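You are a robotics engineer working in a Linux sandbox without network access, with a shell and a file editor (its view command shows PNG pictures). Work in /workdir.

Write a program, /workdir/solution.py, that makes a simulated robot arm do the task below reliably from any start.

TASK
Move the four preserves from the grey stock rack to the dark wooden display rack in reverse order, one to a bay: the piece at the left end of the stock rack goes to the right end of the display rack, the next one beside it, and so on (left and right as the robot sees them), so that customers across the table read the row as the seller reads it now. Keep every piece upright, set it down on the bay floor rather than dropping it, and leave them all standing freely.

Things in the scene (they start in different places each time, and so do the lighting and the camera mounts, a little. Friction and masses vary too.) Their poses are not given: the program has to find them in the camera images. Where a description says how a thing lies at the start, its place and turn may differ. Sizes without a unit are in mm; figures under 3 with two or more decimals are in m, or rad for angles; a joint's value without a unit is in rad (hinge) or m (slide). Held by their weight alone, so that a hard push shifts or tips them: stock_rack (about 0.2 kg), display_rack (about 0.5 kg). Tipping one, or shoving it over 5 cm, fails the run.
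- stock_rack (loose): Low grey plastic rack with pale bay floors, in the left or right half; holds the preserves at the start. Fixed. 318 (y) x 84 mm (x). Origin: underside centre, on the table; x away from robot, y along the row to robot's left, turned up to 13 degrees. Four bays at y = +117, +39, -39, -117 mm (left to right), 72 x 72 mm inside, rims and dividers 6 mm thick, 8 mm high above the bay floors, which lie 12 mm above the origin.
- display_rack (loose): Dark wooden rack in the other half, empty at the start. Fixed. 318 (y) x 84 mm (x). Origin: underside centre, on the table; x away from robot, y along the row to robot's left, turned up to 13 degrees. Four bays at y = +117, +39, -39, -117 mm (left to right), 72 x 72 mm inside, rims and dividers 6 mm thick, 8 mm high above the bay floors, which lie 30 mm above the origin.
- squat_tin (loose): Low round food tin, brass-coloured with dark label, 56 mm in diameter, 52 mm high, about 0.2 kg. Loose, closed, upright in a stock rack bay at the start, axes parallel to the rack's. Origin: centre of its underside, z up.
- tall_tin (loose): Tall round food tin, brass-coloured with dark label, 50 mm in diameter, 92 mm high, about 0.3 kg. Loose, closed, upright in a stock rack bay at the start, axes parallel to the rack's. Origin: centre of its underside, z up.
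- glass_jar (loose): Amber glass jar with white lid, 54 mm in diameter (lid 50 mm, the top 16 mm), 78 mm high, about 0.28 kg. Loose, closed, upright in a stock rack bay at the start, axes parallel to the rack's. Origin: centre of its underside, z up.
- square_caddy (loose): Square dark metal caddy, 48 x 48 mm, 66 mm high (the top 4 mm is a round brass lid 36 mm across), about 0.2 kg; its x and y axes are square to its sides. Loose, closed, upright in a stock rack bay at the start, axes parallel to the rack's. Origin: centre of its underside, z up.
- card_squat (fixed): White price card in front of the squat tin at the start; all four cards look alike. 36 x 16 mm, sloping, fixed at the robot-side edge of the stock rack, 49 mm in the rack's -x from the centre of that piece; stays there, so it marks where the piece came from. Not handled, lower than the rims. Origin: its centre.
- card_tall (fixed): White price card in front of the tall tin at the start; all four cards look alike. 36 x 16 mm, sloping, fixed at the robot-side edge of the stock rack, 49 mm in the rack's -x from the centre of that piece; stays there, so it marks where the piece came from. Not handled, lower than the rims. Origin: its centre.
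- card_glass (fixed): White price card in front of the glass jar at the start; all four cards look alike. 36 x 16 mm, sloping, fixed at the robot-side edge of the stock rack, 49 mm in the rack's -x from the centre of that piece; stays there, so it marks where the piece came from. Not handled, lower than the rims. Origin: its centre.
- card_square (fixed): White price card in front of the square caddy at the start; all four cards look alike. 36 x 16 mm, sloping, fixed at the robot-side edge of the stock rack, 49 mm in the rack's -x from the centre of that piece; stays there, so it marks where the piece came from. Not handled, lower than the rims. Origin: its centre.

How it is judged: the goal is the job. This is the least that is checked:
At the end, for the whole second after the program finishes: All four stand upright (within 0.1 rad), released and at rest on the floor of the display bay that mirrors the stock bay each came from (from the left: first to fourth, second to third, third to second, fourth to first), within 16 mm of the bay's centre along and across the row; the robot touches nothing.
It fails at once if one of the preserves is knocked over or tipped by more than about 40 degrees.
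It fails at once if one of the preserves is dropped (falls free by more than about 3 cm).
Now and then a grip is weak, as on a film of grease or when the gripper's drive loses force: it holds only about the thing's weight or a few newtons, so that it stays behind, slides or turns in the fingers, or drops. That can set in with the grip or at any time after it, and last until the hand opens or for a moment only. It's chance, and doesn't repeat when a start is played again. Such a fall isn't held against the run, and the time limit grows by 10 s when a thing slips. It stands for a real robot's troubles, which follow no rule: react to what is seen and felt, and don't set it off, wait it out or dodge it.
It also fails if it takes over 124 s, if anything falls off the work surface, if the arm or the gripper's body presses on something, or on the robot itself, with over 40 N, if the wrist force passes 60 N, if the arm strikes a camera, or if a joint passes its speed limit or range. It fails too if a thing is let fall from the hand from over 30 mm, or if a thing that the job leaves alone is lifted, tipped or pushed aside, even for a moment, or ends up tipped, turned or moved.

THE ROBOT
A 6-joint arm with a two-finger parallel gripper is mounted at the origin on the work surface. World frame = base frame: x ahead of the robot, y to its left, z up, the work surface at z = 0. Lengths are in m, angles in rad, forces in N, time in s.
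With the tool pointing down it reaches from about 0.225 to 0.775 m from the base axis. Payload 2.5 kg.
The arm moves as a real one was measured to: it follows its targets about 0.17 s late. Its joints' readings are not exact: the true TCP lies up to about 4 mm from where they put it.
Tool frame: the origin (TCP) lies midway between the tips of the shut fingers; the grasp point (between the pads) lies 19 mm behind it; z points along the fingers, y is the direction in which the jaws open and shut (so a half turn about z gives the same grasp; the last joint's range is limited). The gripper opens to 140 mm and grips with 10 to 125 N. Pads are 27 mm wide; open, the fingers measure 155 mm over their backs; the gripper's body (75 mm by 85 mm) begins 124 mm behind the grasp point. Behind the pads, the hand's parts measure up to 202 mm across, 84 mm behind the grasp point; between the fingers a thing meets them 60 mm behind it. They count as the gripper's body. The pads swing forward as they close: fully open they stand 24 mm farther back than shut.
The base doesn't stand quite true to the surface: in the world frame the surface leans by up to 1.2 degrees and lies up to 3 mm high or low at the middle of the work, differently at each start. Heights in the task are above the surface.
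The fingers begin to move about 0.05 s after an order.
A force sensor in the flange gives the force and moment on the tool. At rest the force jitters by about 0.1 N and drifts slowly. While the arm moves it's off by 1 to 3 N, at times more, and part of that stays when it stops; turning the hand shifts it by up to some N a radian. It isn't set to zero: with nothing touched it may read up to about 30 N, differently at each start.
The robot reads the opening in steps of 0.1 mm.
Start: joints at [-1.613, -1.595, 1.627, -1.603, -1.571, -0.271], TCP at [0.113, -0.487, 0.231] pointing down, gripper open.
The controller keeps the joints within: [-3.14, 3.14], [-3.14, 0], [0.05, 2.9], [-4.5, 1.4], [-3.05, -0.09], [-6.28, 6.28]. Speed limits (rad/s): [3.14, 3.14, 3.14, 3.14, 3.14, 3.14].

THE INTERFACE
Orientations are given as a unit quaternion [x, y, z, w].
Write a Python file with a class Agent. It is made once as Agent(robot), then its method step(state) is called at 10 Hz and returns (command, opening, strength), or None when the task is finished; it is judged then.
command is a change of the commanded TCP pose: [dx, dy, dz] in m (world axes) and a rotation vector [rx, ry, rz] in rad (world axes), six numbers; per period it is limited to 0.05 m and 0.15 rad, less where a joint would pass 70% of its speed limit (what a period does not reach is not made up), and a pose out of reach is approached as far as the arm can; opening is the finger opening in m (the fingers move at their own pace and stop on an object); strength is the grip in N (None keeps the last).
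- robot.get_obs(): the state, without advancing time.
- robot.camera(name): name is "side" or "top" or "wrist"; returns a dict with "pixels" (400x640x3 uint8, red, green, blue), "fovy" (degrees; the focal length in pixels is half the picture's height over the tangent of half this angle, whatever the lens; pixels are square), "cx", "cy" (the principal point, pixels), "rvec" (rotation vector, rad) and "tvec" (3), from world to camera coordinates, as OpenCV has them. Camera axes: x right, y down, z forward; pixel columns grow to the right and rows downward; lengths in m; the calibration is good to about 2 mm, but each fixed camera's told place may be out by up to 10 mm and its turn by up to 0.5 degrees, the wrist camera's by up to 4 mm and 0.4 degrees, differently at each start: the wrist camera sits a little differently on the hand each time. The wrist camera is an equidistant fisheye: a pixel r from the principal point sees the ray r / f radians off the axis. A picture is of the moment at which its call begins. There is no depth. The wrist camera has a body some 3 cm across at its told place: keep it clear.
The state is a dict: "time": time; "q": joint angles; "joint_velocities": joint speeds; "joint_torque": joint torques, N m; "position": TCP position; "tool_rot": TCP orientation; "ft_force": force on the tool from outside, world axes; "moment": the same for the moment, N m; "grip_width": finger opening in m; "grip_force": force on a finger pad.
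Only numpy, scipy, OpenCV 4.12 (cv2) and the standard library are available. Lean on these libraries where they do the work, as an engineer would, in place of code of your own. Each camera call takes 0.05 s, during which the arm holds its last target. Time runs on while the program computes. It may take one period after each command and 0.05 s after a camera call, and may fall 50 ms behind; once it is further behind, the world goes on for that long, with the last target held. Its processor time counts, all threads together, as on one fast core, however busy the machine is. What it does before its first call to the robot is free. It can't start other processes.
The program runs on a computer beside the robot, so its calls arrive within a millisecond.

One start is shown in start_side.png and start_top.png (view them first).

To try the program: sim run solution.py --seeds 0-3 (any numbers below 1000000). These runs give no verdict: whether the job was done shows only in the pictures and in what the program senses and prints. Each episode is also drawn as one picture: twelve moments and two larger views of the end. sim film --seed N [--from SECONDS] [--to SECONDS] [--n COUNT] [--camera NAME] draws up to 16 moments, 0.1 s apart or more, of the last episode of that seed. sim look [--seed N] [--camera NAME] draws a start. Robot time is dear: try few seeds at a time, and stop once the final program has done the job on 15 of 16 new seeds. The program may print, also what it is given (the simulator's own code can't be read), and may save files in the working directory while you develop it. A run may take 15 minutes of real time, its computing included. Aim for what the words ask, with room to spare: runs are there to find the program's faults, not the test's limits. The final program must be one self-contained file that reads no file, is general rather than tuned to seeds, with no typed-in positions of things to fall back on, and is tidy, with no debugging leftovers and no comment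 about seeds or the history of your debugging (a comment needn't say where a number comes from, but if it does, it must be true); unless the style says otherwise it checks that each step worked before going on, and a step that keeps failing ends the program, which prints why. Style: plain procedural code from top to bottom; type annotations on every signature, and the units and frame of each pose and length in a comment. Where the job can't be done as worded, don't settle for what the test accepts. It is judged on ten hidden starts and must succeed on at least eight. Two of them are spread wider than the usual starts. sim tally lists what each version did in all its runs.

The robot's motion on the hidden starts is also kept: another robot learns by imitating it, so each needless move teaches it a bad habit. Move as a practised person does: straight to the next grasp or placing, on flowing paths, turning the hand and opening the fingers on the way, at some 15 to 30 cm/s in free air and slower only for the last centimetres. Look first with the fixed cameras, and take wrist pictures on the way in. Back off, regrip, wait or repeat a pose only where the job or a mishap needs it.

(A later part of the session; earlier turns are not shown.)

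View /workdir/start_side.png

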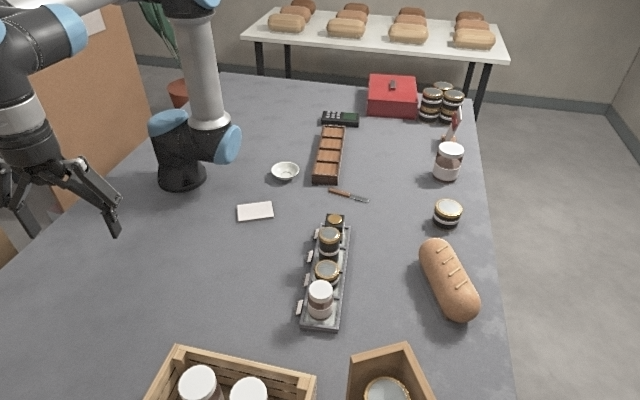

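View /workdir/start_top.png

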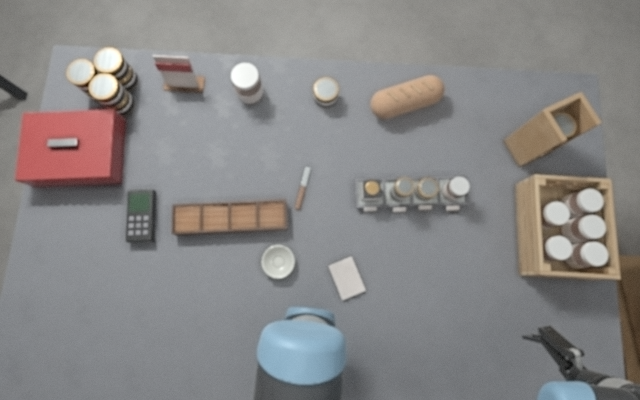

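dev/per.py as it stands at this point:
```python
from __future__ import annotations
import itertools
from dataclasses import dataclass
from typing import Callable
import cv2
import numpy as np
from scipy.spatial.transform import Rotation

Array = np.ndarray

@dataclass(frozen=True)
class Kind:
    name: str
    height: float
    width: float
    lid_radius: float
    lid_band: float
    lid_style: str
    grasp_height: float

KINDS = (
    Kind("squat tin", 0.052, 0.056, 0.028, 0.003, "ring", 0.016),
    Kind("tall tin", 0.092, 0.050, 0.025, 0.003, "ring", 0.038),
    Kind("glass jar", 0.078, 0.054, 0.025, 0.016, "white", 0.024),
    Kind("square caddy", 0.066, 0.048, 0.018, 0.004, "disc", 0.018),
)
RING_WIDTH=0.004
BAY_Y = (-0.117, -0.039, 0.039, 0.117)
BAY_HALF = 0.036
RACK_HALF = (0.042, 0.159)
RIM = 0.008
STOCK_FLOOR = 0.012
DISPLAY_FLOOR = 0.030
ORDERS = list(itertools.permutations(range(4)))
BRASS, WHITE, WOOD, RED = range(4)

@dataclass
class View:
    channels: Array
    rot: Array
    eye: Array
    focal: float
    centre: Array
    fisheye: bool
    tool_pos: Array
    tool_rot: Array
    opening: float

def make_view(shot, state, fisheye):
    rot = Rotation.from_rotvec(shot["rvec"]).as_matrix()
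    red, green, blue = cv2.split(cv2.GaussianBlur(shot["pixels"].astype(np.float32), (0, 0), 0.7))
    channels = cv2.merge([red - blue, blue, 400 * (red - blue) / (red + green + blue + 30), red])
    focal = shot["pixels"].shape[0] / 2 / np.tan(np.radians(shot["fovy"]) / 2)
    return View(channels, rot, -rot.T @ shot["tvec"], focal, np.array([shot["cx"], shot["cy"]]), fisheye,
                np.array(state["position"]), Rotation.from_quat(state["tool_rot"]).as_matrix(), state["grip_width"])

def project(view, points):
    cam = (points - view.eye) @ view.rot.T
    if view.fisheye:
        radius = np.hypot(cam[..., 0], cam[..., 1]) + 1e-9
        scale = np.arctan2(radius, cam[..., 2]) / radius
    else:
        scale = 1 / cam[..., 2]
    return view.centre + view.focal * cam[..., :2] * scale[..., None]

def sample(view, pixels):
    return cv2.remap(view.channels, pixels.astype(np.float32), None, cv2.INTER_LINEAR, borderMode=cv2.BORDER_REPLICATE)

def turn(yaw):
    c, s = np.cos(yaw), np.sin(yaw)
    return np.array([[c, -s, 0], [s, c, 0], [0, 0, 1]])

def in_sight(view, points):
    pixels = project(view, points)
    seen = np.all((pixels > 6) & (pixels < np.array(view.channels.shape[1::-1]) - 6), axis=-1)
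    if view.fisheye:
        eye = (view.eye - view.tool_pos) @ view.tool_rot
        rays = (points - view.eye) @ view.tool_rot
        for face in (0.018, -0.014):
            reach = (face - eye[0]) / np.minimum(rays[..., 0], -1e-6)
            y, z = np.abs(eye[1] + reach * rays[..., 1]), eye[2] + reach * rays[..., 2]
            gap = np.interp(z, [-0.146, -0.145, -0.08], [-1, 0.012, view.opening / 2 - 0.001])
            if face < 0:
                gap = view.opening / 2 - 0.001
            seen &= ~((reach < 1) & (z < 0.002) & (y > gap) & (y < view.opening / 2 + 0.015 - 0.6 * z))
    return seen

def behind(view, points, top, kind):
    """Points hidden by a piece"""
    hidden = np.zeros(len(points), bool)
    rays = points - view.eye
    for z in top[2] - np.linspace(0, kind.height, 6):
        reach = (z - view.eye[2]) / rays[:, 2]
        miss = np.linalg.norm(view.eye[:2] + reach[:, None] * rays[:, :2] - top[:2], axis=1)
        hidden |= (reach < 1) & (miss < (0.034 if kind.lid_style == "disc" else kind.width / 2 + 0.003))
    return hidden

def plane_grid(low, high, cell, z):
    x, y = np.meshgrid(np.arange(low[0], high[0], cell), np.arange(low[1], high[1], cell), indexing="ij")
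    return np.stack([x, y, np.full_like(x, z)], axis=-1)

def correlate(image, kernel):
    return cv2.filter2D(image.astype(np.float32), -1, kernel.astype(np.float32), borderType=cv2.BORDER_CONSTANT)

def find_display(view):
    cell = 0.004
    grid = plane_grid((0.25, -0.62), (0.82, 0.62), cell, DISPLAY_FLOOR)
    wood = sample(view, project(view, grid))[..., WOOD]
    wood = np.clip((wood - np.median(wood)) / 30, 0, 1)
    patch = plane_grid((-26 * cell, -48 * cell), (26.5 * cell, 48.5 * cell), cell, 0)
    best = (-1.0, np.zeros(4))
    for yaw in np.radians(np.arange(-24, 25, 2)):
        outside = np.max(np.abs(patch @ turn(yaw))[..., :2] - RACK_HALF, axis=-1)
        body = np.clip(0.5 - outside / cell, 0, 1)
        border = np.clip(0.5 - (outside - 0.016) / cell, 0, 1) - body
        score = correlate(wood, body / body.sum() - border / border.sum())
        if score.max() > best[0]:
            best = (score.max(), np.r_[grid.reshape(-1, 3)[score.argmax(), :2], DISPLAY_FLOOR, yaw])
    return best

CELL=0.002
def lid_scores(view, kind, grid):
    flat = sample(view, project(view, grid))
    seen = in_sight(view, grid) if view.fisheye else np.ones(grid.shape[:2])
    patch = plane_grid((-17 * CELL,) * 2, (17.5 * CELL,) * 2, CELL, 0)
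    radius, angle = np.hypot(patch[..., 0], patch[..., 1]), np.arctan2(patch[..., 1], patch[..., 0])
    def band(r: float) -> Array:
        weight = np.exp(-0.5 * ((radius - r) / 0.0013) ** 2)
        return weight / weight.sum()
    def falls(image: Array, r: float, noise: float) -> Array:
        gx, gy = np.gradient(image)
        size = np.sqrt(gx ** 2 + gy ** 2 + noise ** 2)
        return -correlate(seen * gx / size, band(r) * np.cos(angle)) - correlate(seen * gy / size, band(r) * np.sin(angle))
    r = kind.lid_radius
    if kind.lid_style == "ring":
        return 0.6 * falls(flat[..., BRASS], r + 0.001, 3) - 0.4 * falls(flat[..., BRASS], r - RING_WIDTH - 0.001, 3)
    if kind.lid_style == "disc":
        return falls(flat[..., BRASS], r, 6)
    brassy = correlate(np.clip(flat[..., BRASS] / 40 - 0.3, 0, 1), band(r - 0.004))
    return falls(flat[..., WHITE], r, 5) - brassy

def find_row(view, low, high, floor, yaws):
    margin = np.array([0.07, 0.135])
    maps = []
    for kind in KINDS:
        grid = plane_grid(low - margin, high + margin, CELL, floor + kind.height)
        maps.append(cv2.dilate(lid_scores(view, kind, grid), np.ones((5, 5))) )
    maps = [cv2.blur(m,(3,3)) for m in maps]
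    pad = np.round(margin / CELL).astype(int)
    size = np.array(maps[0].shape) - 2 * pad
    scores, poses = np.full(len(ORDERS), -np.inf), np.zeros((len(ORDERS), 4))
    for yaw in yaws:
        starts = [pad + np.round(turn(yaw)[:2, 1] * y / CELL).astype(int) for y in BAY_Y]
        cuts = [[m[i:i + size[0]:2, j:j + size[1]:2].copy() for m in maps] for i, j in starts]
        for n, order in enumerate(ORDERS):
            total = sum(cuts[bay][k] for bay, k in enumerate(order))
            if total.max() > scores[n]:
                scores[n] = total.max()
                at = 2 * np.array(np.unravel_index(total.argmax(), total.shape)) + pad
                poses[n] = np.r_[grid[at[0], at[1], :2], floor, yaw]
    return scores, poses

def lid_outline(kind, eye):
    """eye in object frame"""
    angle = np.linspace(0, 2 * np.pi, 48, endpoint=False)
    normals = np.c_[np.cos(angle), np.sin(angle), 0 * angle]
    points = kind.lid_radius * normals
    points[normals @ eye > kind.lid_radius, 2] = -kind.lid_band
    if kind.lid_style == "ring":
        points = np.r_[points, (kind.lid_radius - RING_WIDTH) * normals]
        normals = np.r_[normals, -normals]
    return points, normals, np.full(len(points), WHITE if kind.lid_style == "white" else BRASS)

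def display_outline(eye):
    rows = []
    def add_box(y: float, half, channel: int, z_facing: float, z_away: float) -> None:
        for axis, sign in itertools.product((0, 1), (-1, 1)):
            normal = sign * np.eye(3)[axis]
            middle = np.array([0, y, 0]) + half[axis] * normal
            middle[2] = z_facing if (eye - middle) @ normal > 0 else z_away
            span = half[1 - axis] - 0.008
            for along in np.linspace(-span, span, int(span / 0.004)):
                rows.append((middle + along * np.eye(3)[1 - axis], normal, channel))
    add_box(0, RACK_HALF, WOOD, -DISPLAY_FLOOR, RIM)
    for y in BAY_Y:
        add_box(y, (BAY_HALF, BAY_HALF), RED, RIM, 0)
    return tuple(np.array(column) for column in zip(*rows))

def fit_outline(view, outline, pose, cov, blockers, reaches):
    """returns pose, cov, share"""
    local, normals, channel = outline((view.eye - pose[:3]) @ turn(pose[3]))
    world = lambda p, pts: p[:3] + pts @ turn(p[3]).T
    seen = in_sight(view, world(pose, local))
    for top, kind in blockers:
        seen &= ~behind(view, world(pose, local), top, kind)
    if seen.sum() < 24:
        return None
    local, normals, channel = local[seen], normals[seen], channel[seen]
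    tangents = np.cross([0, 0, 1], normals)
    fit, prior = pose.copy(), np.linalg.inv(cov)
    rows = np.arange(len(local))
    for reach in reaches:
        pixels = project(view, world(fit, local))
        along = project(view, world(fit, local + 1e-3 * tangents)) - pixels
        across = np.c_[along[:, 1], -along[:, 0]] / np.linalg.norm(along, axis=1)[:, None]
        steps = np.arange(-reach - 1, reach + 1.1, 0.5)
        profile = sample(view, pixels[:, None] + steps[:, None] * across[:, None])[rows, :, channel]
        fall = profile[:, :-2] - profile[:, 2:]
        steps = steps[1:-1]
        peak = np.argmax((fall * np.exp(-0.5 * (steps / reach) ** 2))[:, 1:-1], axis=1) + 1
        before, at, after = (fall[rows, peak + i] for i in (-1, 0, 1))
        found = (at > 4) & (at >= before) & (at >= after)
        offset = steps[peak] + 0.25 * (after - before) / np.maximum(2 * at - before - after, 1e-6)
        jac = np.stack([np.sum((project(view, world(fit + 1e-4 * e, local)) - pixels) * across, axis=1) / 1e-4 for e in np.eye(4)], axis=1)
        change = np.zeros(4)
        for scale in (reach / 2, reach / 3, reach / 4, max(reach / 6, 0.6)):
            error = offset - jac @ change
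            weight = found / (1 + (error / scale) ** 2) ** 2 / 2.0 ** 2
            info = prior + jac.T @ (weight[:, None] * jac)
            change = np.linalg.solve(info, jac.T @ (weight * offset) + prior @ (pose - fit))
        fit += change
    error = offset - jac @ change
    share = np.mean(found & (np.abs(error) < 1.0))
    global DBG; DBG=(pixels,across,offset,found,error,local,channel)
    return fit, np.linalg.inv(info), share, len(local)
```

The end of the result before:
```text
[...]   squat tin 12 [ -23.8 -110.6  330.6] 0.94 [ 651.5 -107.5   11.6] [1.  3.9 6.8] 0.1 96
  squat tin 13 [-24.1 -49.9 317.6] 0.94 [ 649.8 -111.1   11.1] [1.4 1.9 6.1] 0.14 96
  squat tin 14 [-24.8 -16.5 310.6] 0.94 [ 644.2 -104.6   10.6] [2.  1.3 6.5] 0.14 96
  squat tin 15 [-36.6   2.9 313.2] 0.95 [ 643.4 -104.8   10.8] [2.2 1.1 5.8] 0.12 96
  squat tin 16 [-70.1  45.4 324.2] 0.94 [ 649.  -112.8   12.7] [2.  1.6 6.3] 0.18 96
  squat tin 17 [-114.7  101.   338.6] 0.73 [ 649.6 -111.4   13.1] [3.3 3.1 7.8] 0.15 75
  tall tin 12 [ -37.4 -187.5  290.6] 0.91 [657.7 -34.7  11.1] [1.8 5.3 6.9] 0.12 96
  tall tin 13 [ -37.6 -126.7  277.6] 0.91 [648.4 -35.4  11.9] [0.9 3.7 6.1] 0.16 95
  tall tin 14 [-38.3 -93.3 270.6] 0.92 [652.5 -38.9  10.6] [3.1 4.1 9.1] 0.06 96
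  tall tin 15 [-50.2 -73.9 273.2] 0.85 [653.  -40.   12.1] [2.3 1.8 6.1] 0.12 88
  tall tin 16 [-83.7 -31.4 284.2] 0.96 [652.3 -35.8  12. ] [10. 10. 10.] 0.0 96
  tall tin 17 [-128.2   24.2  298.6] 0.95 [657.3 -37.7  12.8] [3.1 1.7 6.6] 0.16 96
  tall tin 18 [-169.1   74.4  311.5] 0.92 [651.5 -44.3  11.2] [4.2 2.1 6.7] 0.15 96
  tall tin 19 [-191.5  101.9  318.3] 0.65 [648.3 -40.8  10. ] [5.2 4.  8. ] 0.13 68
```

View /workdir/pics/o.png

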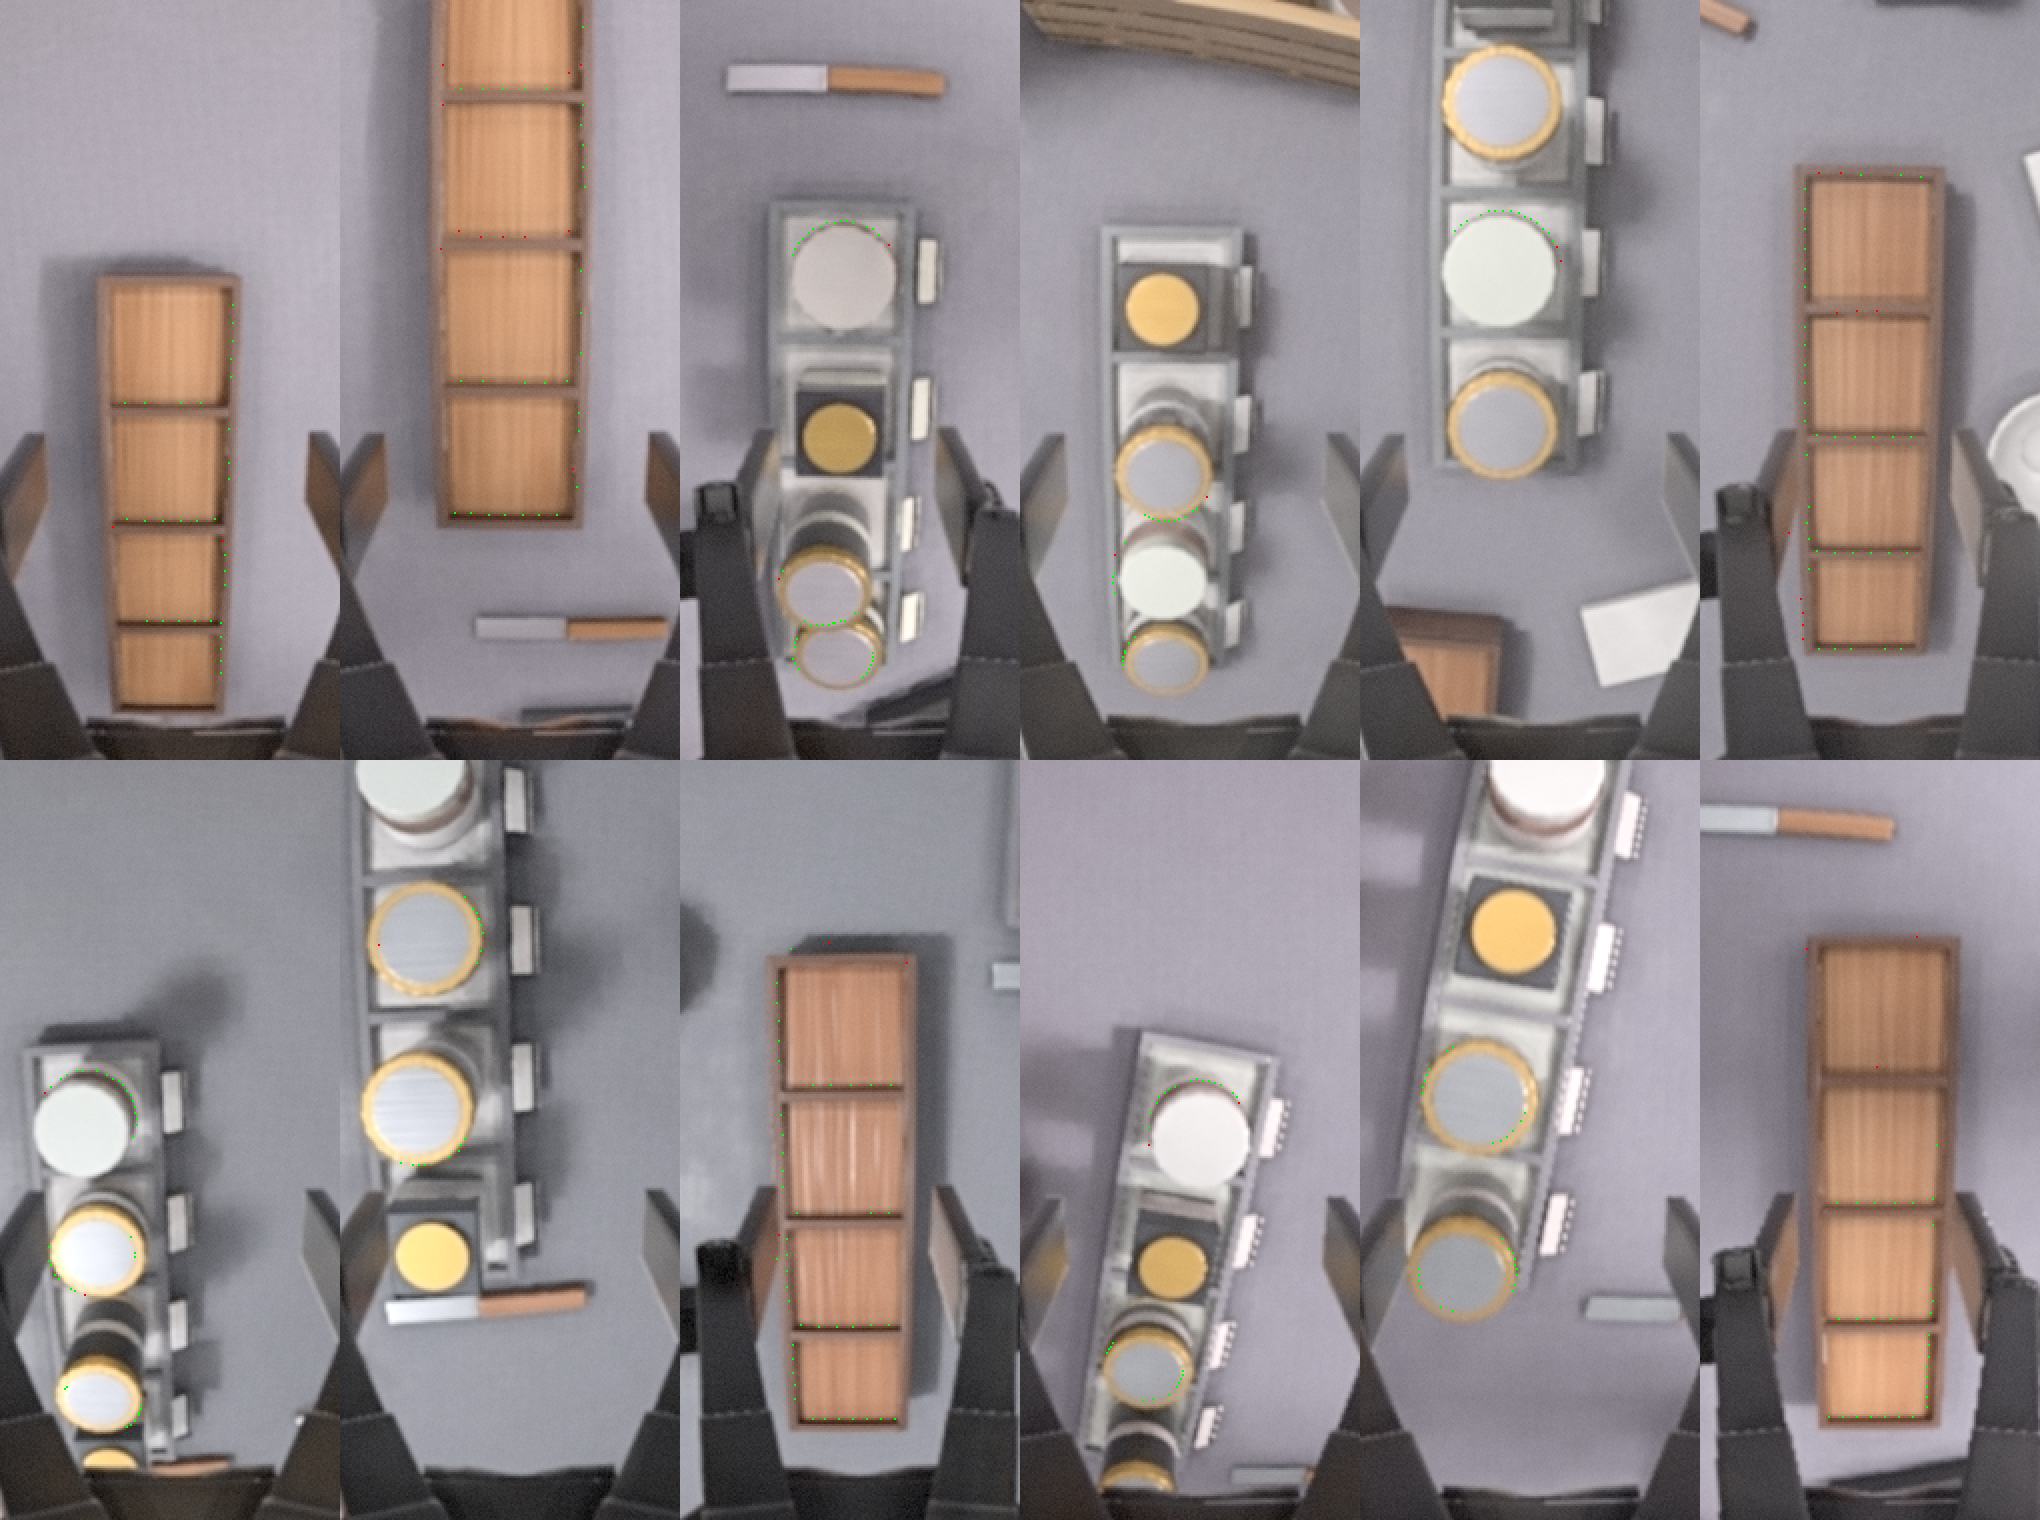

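```bash
cd /workdir; sed -i 's/np.c_\[along\[:, 1\], -along\[:, 0\]\]/np.c_[-along[:, 1], along[:, 0]]/' dev/per.py; python3 dev/t2.py | awk '/SEED 22/{exit} {print}'
```

```text
SEED 6 [ 554.  -200.    30.   -69.8] [534.  289.   12.  -34.9] (2, 3, 1, 0)
 disp 0 [ 113.7 -486.9  231.2] [ 561.3 -191.7   31.1  -65.4] [ 6.5  3.8  5.9 23.8] 0.46 72 0.004
 disp 1 [ 124.4 -482.7  230.4] [ 562.7 -190.7   30.   -66.8] [ 5.8  3.4  5.6 20.9] 0.54 79 0.003
 disp 2 [ 158.4 -469.6  227.9] [ 560.9 -191.2   30.2  -70.7] [ 6.   3.5  5.7 22.6] 0.51 71 0.002
 disp 3 [ 211.6 -448.9  224.1] [ 560.7 -190.6   29.6  -67.9] [ 5.4  3.   5.8 24.8] 0.59 56 0.002
 disp 4 [ 277.  -423.4  219.4] [ 559.1 -190.5   29.7  -67.2] [ 5.2  2.6  6.4 23.9] 0.67 39 0.002
 disp 5 [ 347.5 -395.6  214.4] [ 556.3 -190.6   30.   -67.2] [ 5.   2.4  6.9 24.9] 0.73 30 0.002
 disp 6 [ 416.2 -368.3  209.5] [ 554.5 -198.6   30.3  -70.4] [ 4.7  2.3  7.7 25.1] 0.28 46 0.002
 disp 7 [ 476.  -344.3  205.2] [ 559.  -193.    32.9  -74.6] [0.8 2.5 5.4 6.9] 0.49 102 0.003
 disp 8 [ 519.7 -326.6  201.8] [ 557.1 -189.    22.5  -70.1] [ 1.2  1.3  3.3 10.2] 0.3 151 0.003
 disp 9 [ 540.7 -317.5  200.1] [ 556.4 -190.4   25.1  -59. ] [0.7 1.2 2.9 7. ] 0.35 160 0.003
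 disp 10 [ 545.1 -298.9  196.1] [ 558.5 -191.6   25.2  -70.8] [0.6 1.  2.6 6.2] 0.37 166 0.003
 disp 11 [ 549.2 -248.5  185.4] [ 556.6 -193.5   26.6  -53.9] [0.6 1.1 2.  5.7] 0.31 186 0.003
 disp 12 [ 554.1 -181.9  171.2] [ 556.6 -193.7   26.   -55.3] [0.5 0.7 1.8 5.5] 0.27 186 0.003
 disp 13 [ 558.  -121.3  158.2] [ 556.5 -193.6   22.2  -57.4] [0.5 0.9 3.  6.3] 0.34 158 0.003
 disp 14 [559.8 -87.8 151.3] [ 556.8 -195.4   24.1  -52.8] [0.6 0.6 2.1 6.8] 0.37 142 0.003
 disp 15 [557.1 -64.5 153.8] [ 555.7 -193.8   18.5  -66.2] [0.9 1.  3.5 9.6] 0.33 124 0.003
 disp 16 [549.  -11.  164.6] [ 553.6 -195.6   28.   -69.2] [1.  1.2 3.2 8.8] 0.34 104 0.002
 disp 17 [537.8  59.2 178.9] [ 554.8 -194.6   27.6  -74.4] [ 3.7  1.   5.9 23.2] 0.27 66 0.002
 disp 18 [527.1 123.  191.9] [ 553.5 -200.1   27.7  -66.7] [ 3.1  1.6  5.8 23.1] 0.52 33 0.002
  glass jar 17 [   3.9 -196.2  312.3] 0.86 [525.7 177.3  13.3] [0.7 2.9 4.6] 0.73 48
  glass jar 18 [  -6.  -132.4  325.3] 0.88 [525.4 176.2  13.3] [0.6 2.  4.7] 0.75 48
  glass jar 19 [-11.7 -97.3 332.2] 0.9 [525.1 176.5  10.4] [0.6 1.7 5. ] 0.67 48
  glass jar 20 [-11.8 -74.7 328.8] 0.84 [524.7 175.7  10.5] [0.5 1.1 4.6] 0.75 48
  glass jar 21 [ -9.6 -24.2 316.1] 0.77 [524.6 174.8   9.5] [0.5 0.7 4.3] 0.75 48
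  glass jar 22 [ -7.1  42.4 299.1] 0.86 [524.4 173.2  11.4] [0.6 0.7 4.1] 0.65 48
  square caddy 18 [  -8.7 -210.4  337.3] 0.94 [530.4 260.9  14.6] [0.9 4.3 6.5] 0.65 48
  square caddy 19 [ -14.4 -175.2  344.2] 0.95 [530.7 259.4  15.9] [1.  3.7 6.7] 0.6 48
  square caddy 20 [ -14.5 -152.6  340.8] 0.95 [531.  259.3  15. ] [1.  3.3 7. ] 0.62 48
  square caddy 21 [ -12.4 -102.1  328.1] 0.96 [530.7 258.3  15.9] [1.  2.6 7.2] 0.62 48
  square caddy 22 [ -9.8 -35.6 311.1] 0.95 [528.9 257.5  13.5] [0.8 1.3 8.6] 0.48 48
  square caddy 23 [ -8.   25.2 295.4] 0.96 [528.4 256.5  12.5] [0.8 0.9 9.1] 0.4 48
  square caddy 24 [ -7.3  63.5 285.4] 0.97 [529.4 256.5  17.4] [0.7 1.3 5.8] 0.52 48
  tall tin 19 [ -17.1 -253.2  318.2] 0.49 [541.6 337.3  11.2] [1.1 5.5 7.6] 0.36 50
  tall tin 20 [ -17.2 -230.6  314.8] 0.75 [541.1 336.6  13. ] [0.9 4.2 5.5] 0.33 88
  tall tin 21 [ -15.1 -180.1  302.1] 0.84 [542.1 339.   10.9] [0.8 3.4 5.5] 0.26 96
  tall tin 22 [ -12.6 -113.6  285.1] 0.7 [540.9 337.2  11.8] [0.6 2.  4.6] 0.36 92
  tall tin 23 [-10.7 -52.7 269.4] 0.91 [540.7 334.9  12.3] [0.5 0.8 3.2] 0.54 96
  tall tin 24 [-10.  -14.5 259.4] 0.94 [540.7 334.1  10.5] [0.4 0.4 2.9] 0.59 96
  squat tin 21 [ -17.8 -258.   342.1] 0.67 [537.5 409.8  11.4] [0.9 4.4 5.8] 0.33 83
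  squat tin 22 [ -15.3 -191.5  325.1] 0.88 [538.4 410.7  12.4] [0.7 3.  5.1] 0.43 96
  squat tin 23 [ -13.5 -130.7  309.4] 0.92 [536.6 407.4  12.9] [0.7 2.1 4.6] 0.34 96
  squat tin 24 [-12.7 -92.4 299.4] 0.94 [536.1 408.1  11.3] [0.5 1.3 3.9] 0.4 96
SEED 14 [438.  128.   30.  104.7] [ 458.  -305.    12.   174.5] (3, 1, 2, 0)
 disp 14 [ 420.8 -181.4  151.3] [439.1 125.5  29.5 103.3] [ 2.8  4.8  7.6 24.3] 0.6 25 0.002
 disp 15 [ 422.  -162.4  153.9] [438.9 124.   28.9 103.5] [ 3.6  4.6  6.7 25.9] 0.48 29 0.002
 disp 16 [ 428.5 -121.6  164.6] [438.8 125.9  25.8  99.3] [ 2.3  2.6  4.6 19.4] 0.64 58 0.002
 disp 17 [436.8 -68.  178.9] [437.4 124.1  27.5  95.5] [ 1.4  1.7  3.3 14.2] 0.4 105 0.003
 disp 18 [444.  -19.2 191.9] [438.1 127.6  21.1  92.8] [0.6 1.6 3.2 6.6] 0.48 146 0.003
 disp 19 [447.7   8.  198.8] [437.8 127.8  21.5  92.7] [0.7 1.1 2.5 7.8] 0.46 158 0.003
 disp 20 [446.6  29.4 195.3] [437.5 126.   21.7  98.2] [0.6 1.  3.  6.5] 0.48 166 0.003
 disp 21 [441.9  79.8 182.4] [437.3 125.6  22.2  92.7] [0.5 0.8 2.  5.2] 0.45 186 0.003
 disp 22 [435.2 146.  165.5] [436.4 126.1  20.2  92.6] [0.4 0.7 1.6 5.2] 0.42 185 0.003
 disp 23 [428.4 206.3 149.9] [435.9 125.7  20.1  91.4] [0.4 0.7 1.8 5.3] 0.49 152 0.003
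 disp 24 [423.8 244.3 140. ] [435.6 124.7  20.8  91.3] [0.4 0.9 2.4 6.1] 0.47 132 0.003
  square caddy 6 [-105.   -93.1  354.8] 0.96 [ 479.7 -424.3   13.7] [2.2 2.5 8.5] 0.52 48
  square caddy 7 [-57.4 -82.  350.5] 0.97 [ 480.2 -425.1   13.9] [2.  1.8 8.2] 0.52 48
  square caddy 8 [-22.5 -73.7 347.2] 0.97 [ 478.6 -424.8   16.3] [0.8 1.7 6.8] 0.62 48
  square caddy 9 [ -5.9 -69.2 345.5] 0.97 [ 478.5 -424.5   14.9] [0.9 1.9 7.7] 0.46 48
  square caddy 10 [ -6.5 -51.4 341.5] 0.97 [ 478.3 -424.6   15.5] [1.  1.6 7.8] 0.4 48
  square caddy 11 [-14.8  -1.6 331. ] 0.97 [ 478.2 -424.8   17.2] [0.8 0.7 7.1] 0.58 48
  square caddy 12 [-26.1  64.2 316.9] 0.97 [ 478.2 -425.3   15.4] [1.1 1.6 6.8] 0.62 48
  tall tin 8 [  -9.  -150.5  321.2] 0.92 [ 463.4 -342.2   11.1] [0.7 2.8 5.5] 0.38 96
  tall tin 9 [   7.6 -146.   319.5] 0.93 [ 463.3 -342.6   11.6] [0.7 3.  5.7] 0.34 96
  tall tin 10 [   7.  -128.2  315.5] 0.93 [ 463.5 -344.8   14.7] [0.5 2.  4.5] 0.34 96
  tall tin 11 [ -1.2 -78.5 305. ] 0.93 [ 463.1 -344.8   13.2] [0.5 1.1 3.9] 0.35 96
  tall tin 12 [-12.5 -12.6 290.9] 0.94 [ 462.7 -344.8   10.5] [0.4 0.4 3.4] 0.41 96
  tall tin 13 [-23.3  47.2 277.8] 0.95 [ 462.6 -345.5   11. ] [0.5 0.8 3.4] 0.36 96
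  tall tin 14 [-29.3  79.9 270.7] 0.53 [ 462.4 -346.1   10.8] [0.7 1.3 5.8] 0.44 54
  glass jar 7 [ -30.3 -235.6  338.5] 0.49 [ 453.6 -271.    12.7] [1.1 4.7 7.7] 0.54 28
  glass jar 8 [   4.6 -227.4  335.2] 0.93 [ 453.2 -270.1   11.2] [0.7 3.4 5.2] 0.81 48
  glass jar 9 [  21.2 -222.8  333.5] 0.91 [ 453.1 -269.9   11.2] [0.8 3.3 5.1] 0.81 48
  glass jar 10 [  20.6 -205.1  329.5] 0.91 [ 452.8 -270.5   11.6] [0.7 3.  5.2] 0.71 48
  glass jar 11 [  12.3 -155.3  319. ] 0.92 [ 452.7 -270.4   10.1] [0.6 2.2 4.9] 0.73 48
  glass jar 12 [  1.  -89.4 304.9] 0.9 [ 452.1 -271.4   10.1] [0.5 1.4 4.6] 0.58 48
  glass jar 13 [ -9.7 -29.6 291.8] 0.83 [ 451.8 -272.     9.4] [0.5 0.6 3.8] 0.75 48
  glass jar 14 [-15.7   3.1 284.7] 0.74 [ 451.7 -272.7    9.2] [0.5 0.6 3.8] 0.75 48
  glass jar 15 [-14.9  21.9 287.3] 0.81 [ 451.5 -273.     9.3] [0.5 0.6 3.6] 0.81 48
  glass jar 16 [ -9.7  62.5 298. ] 0.92 [ 451.  -273.1    9.9] [0.6 1.3 4.5] 0.67 48
  squat tin 10 [  34.1 -281.9  355.5] 0.66 [ 439.9 -193.9   11.5] [1.2 5.1 7.3] 0.24 70
  squat tin 11 [  25.9 -232.1  345. ] 0.91 [ 438.8 -190.5   12.1] [1.  4.4 6. ] 0.28 96
  squat tin 12 [  14.5 -166.3  330.9] 0.91 [ 438.4 -193.5   11. ] [0.8 2.8 5.9] 0.28 96
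  squat tin 13 [   3.8 -106.5  317.8] 0.94 [ 438.  -193.8   14.6] [0.5 1.5 4. ] 0.35 96
  squat tin 14 [ -2.2 -73.7 310.7] 0.94 [ 437.8 -192.9   12.4] [0.5 0.9 3.7] 0.34 96
  squat tin 15 [ -1.4 -54.9 313.3] 0.94 [ 437.6 -193.    12.7] [0.5 0.7 3.6] 0.38 96
  squat tin 16 [  3.8 -14.3 324. ] 0.91 [ 437.2 -192.8   11.5] [0.5 0.5 3.8] 0.36 96
  squat tin 17 [ 10.5  39.1 338.3] 0.9 [ 436.8 -192.8   12.5] [0.5 0.7 3.9] 0.41 96
  squat tin 18 [ 16.2  87.8 351.3] 0.9 [ 436.4 -192.4   13.4] [0.6 1.2 4.5] 0.35 96
  squat tin 19 [ 19.  114.8 358.2] 0.51 [ 436.1 -192.2   12.4] [0.8 1.8 7.2] 0.37 54
```

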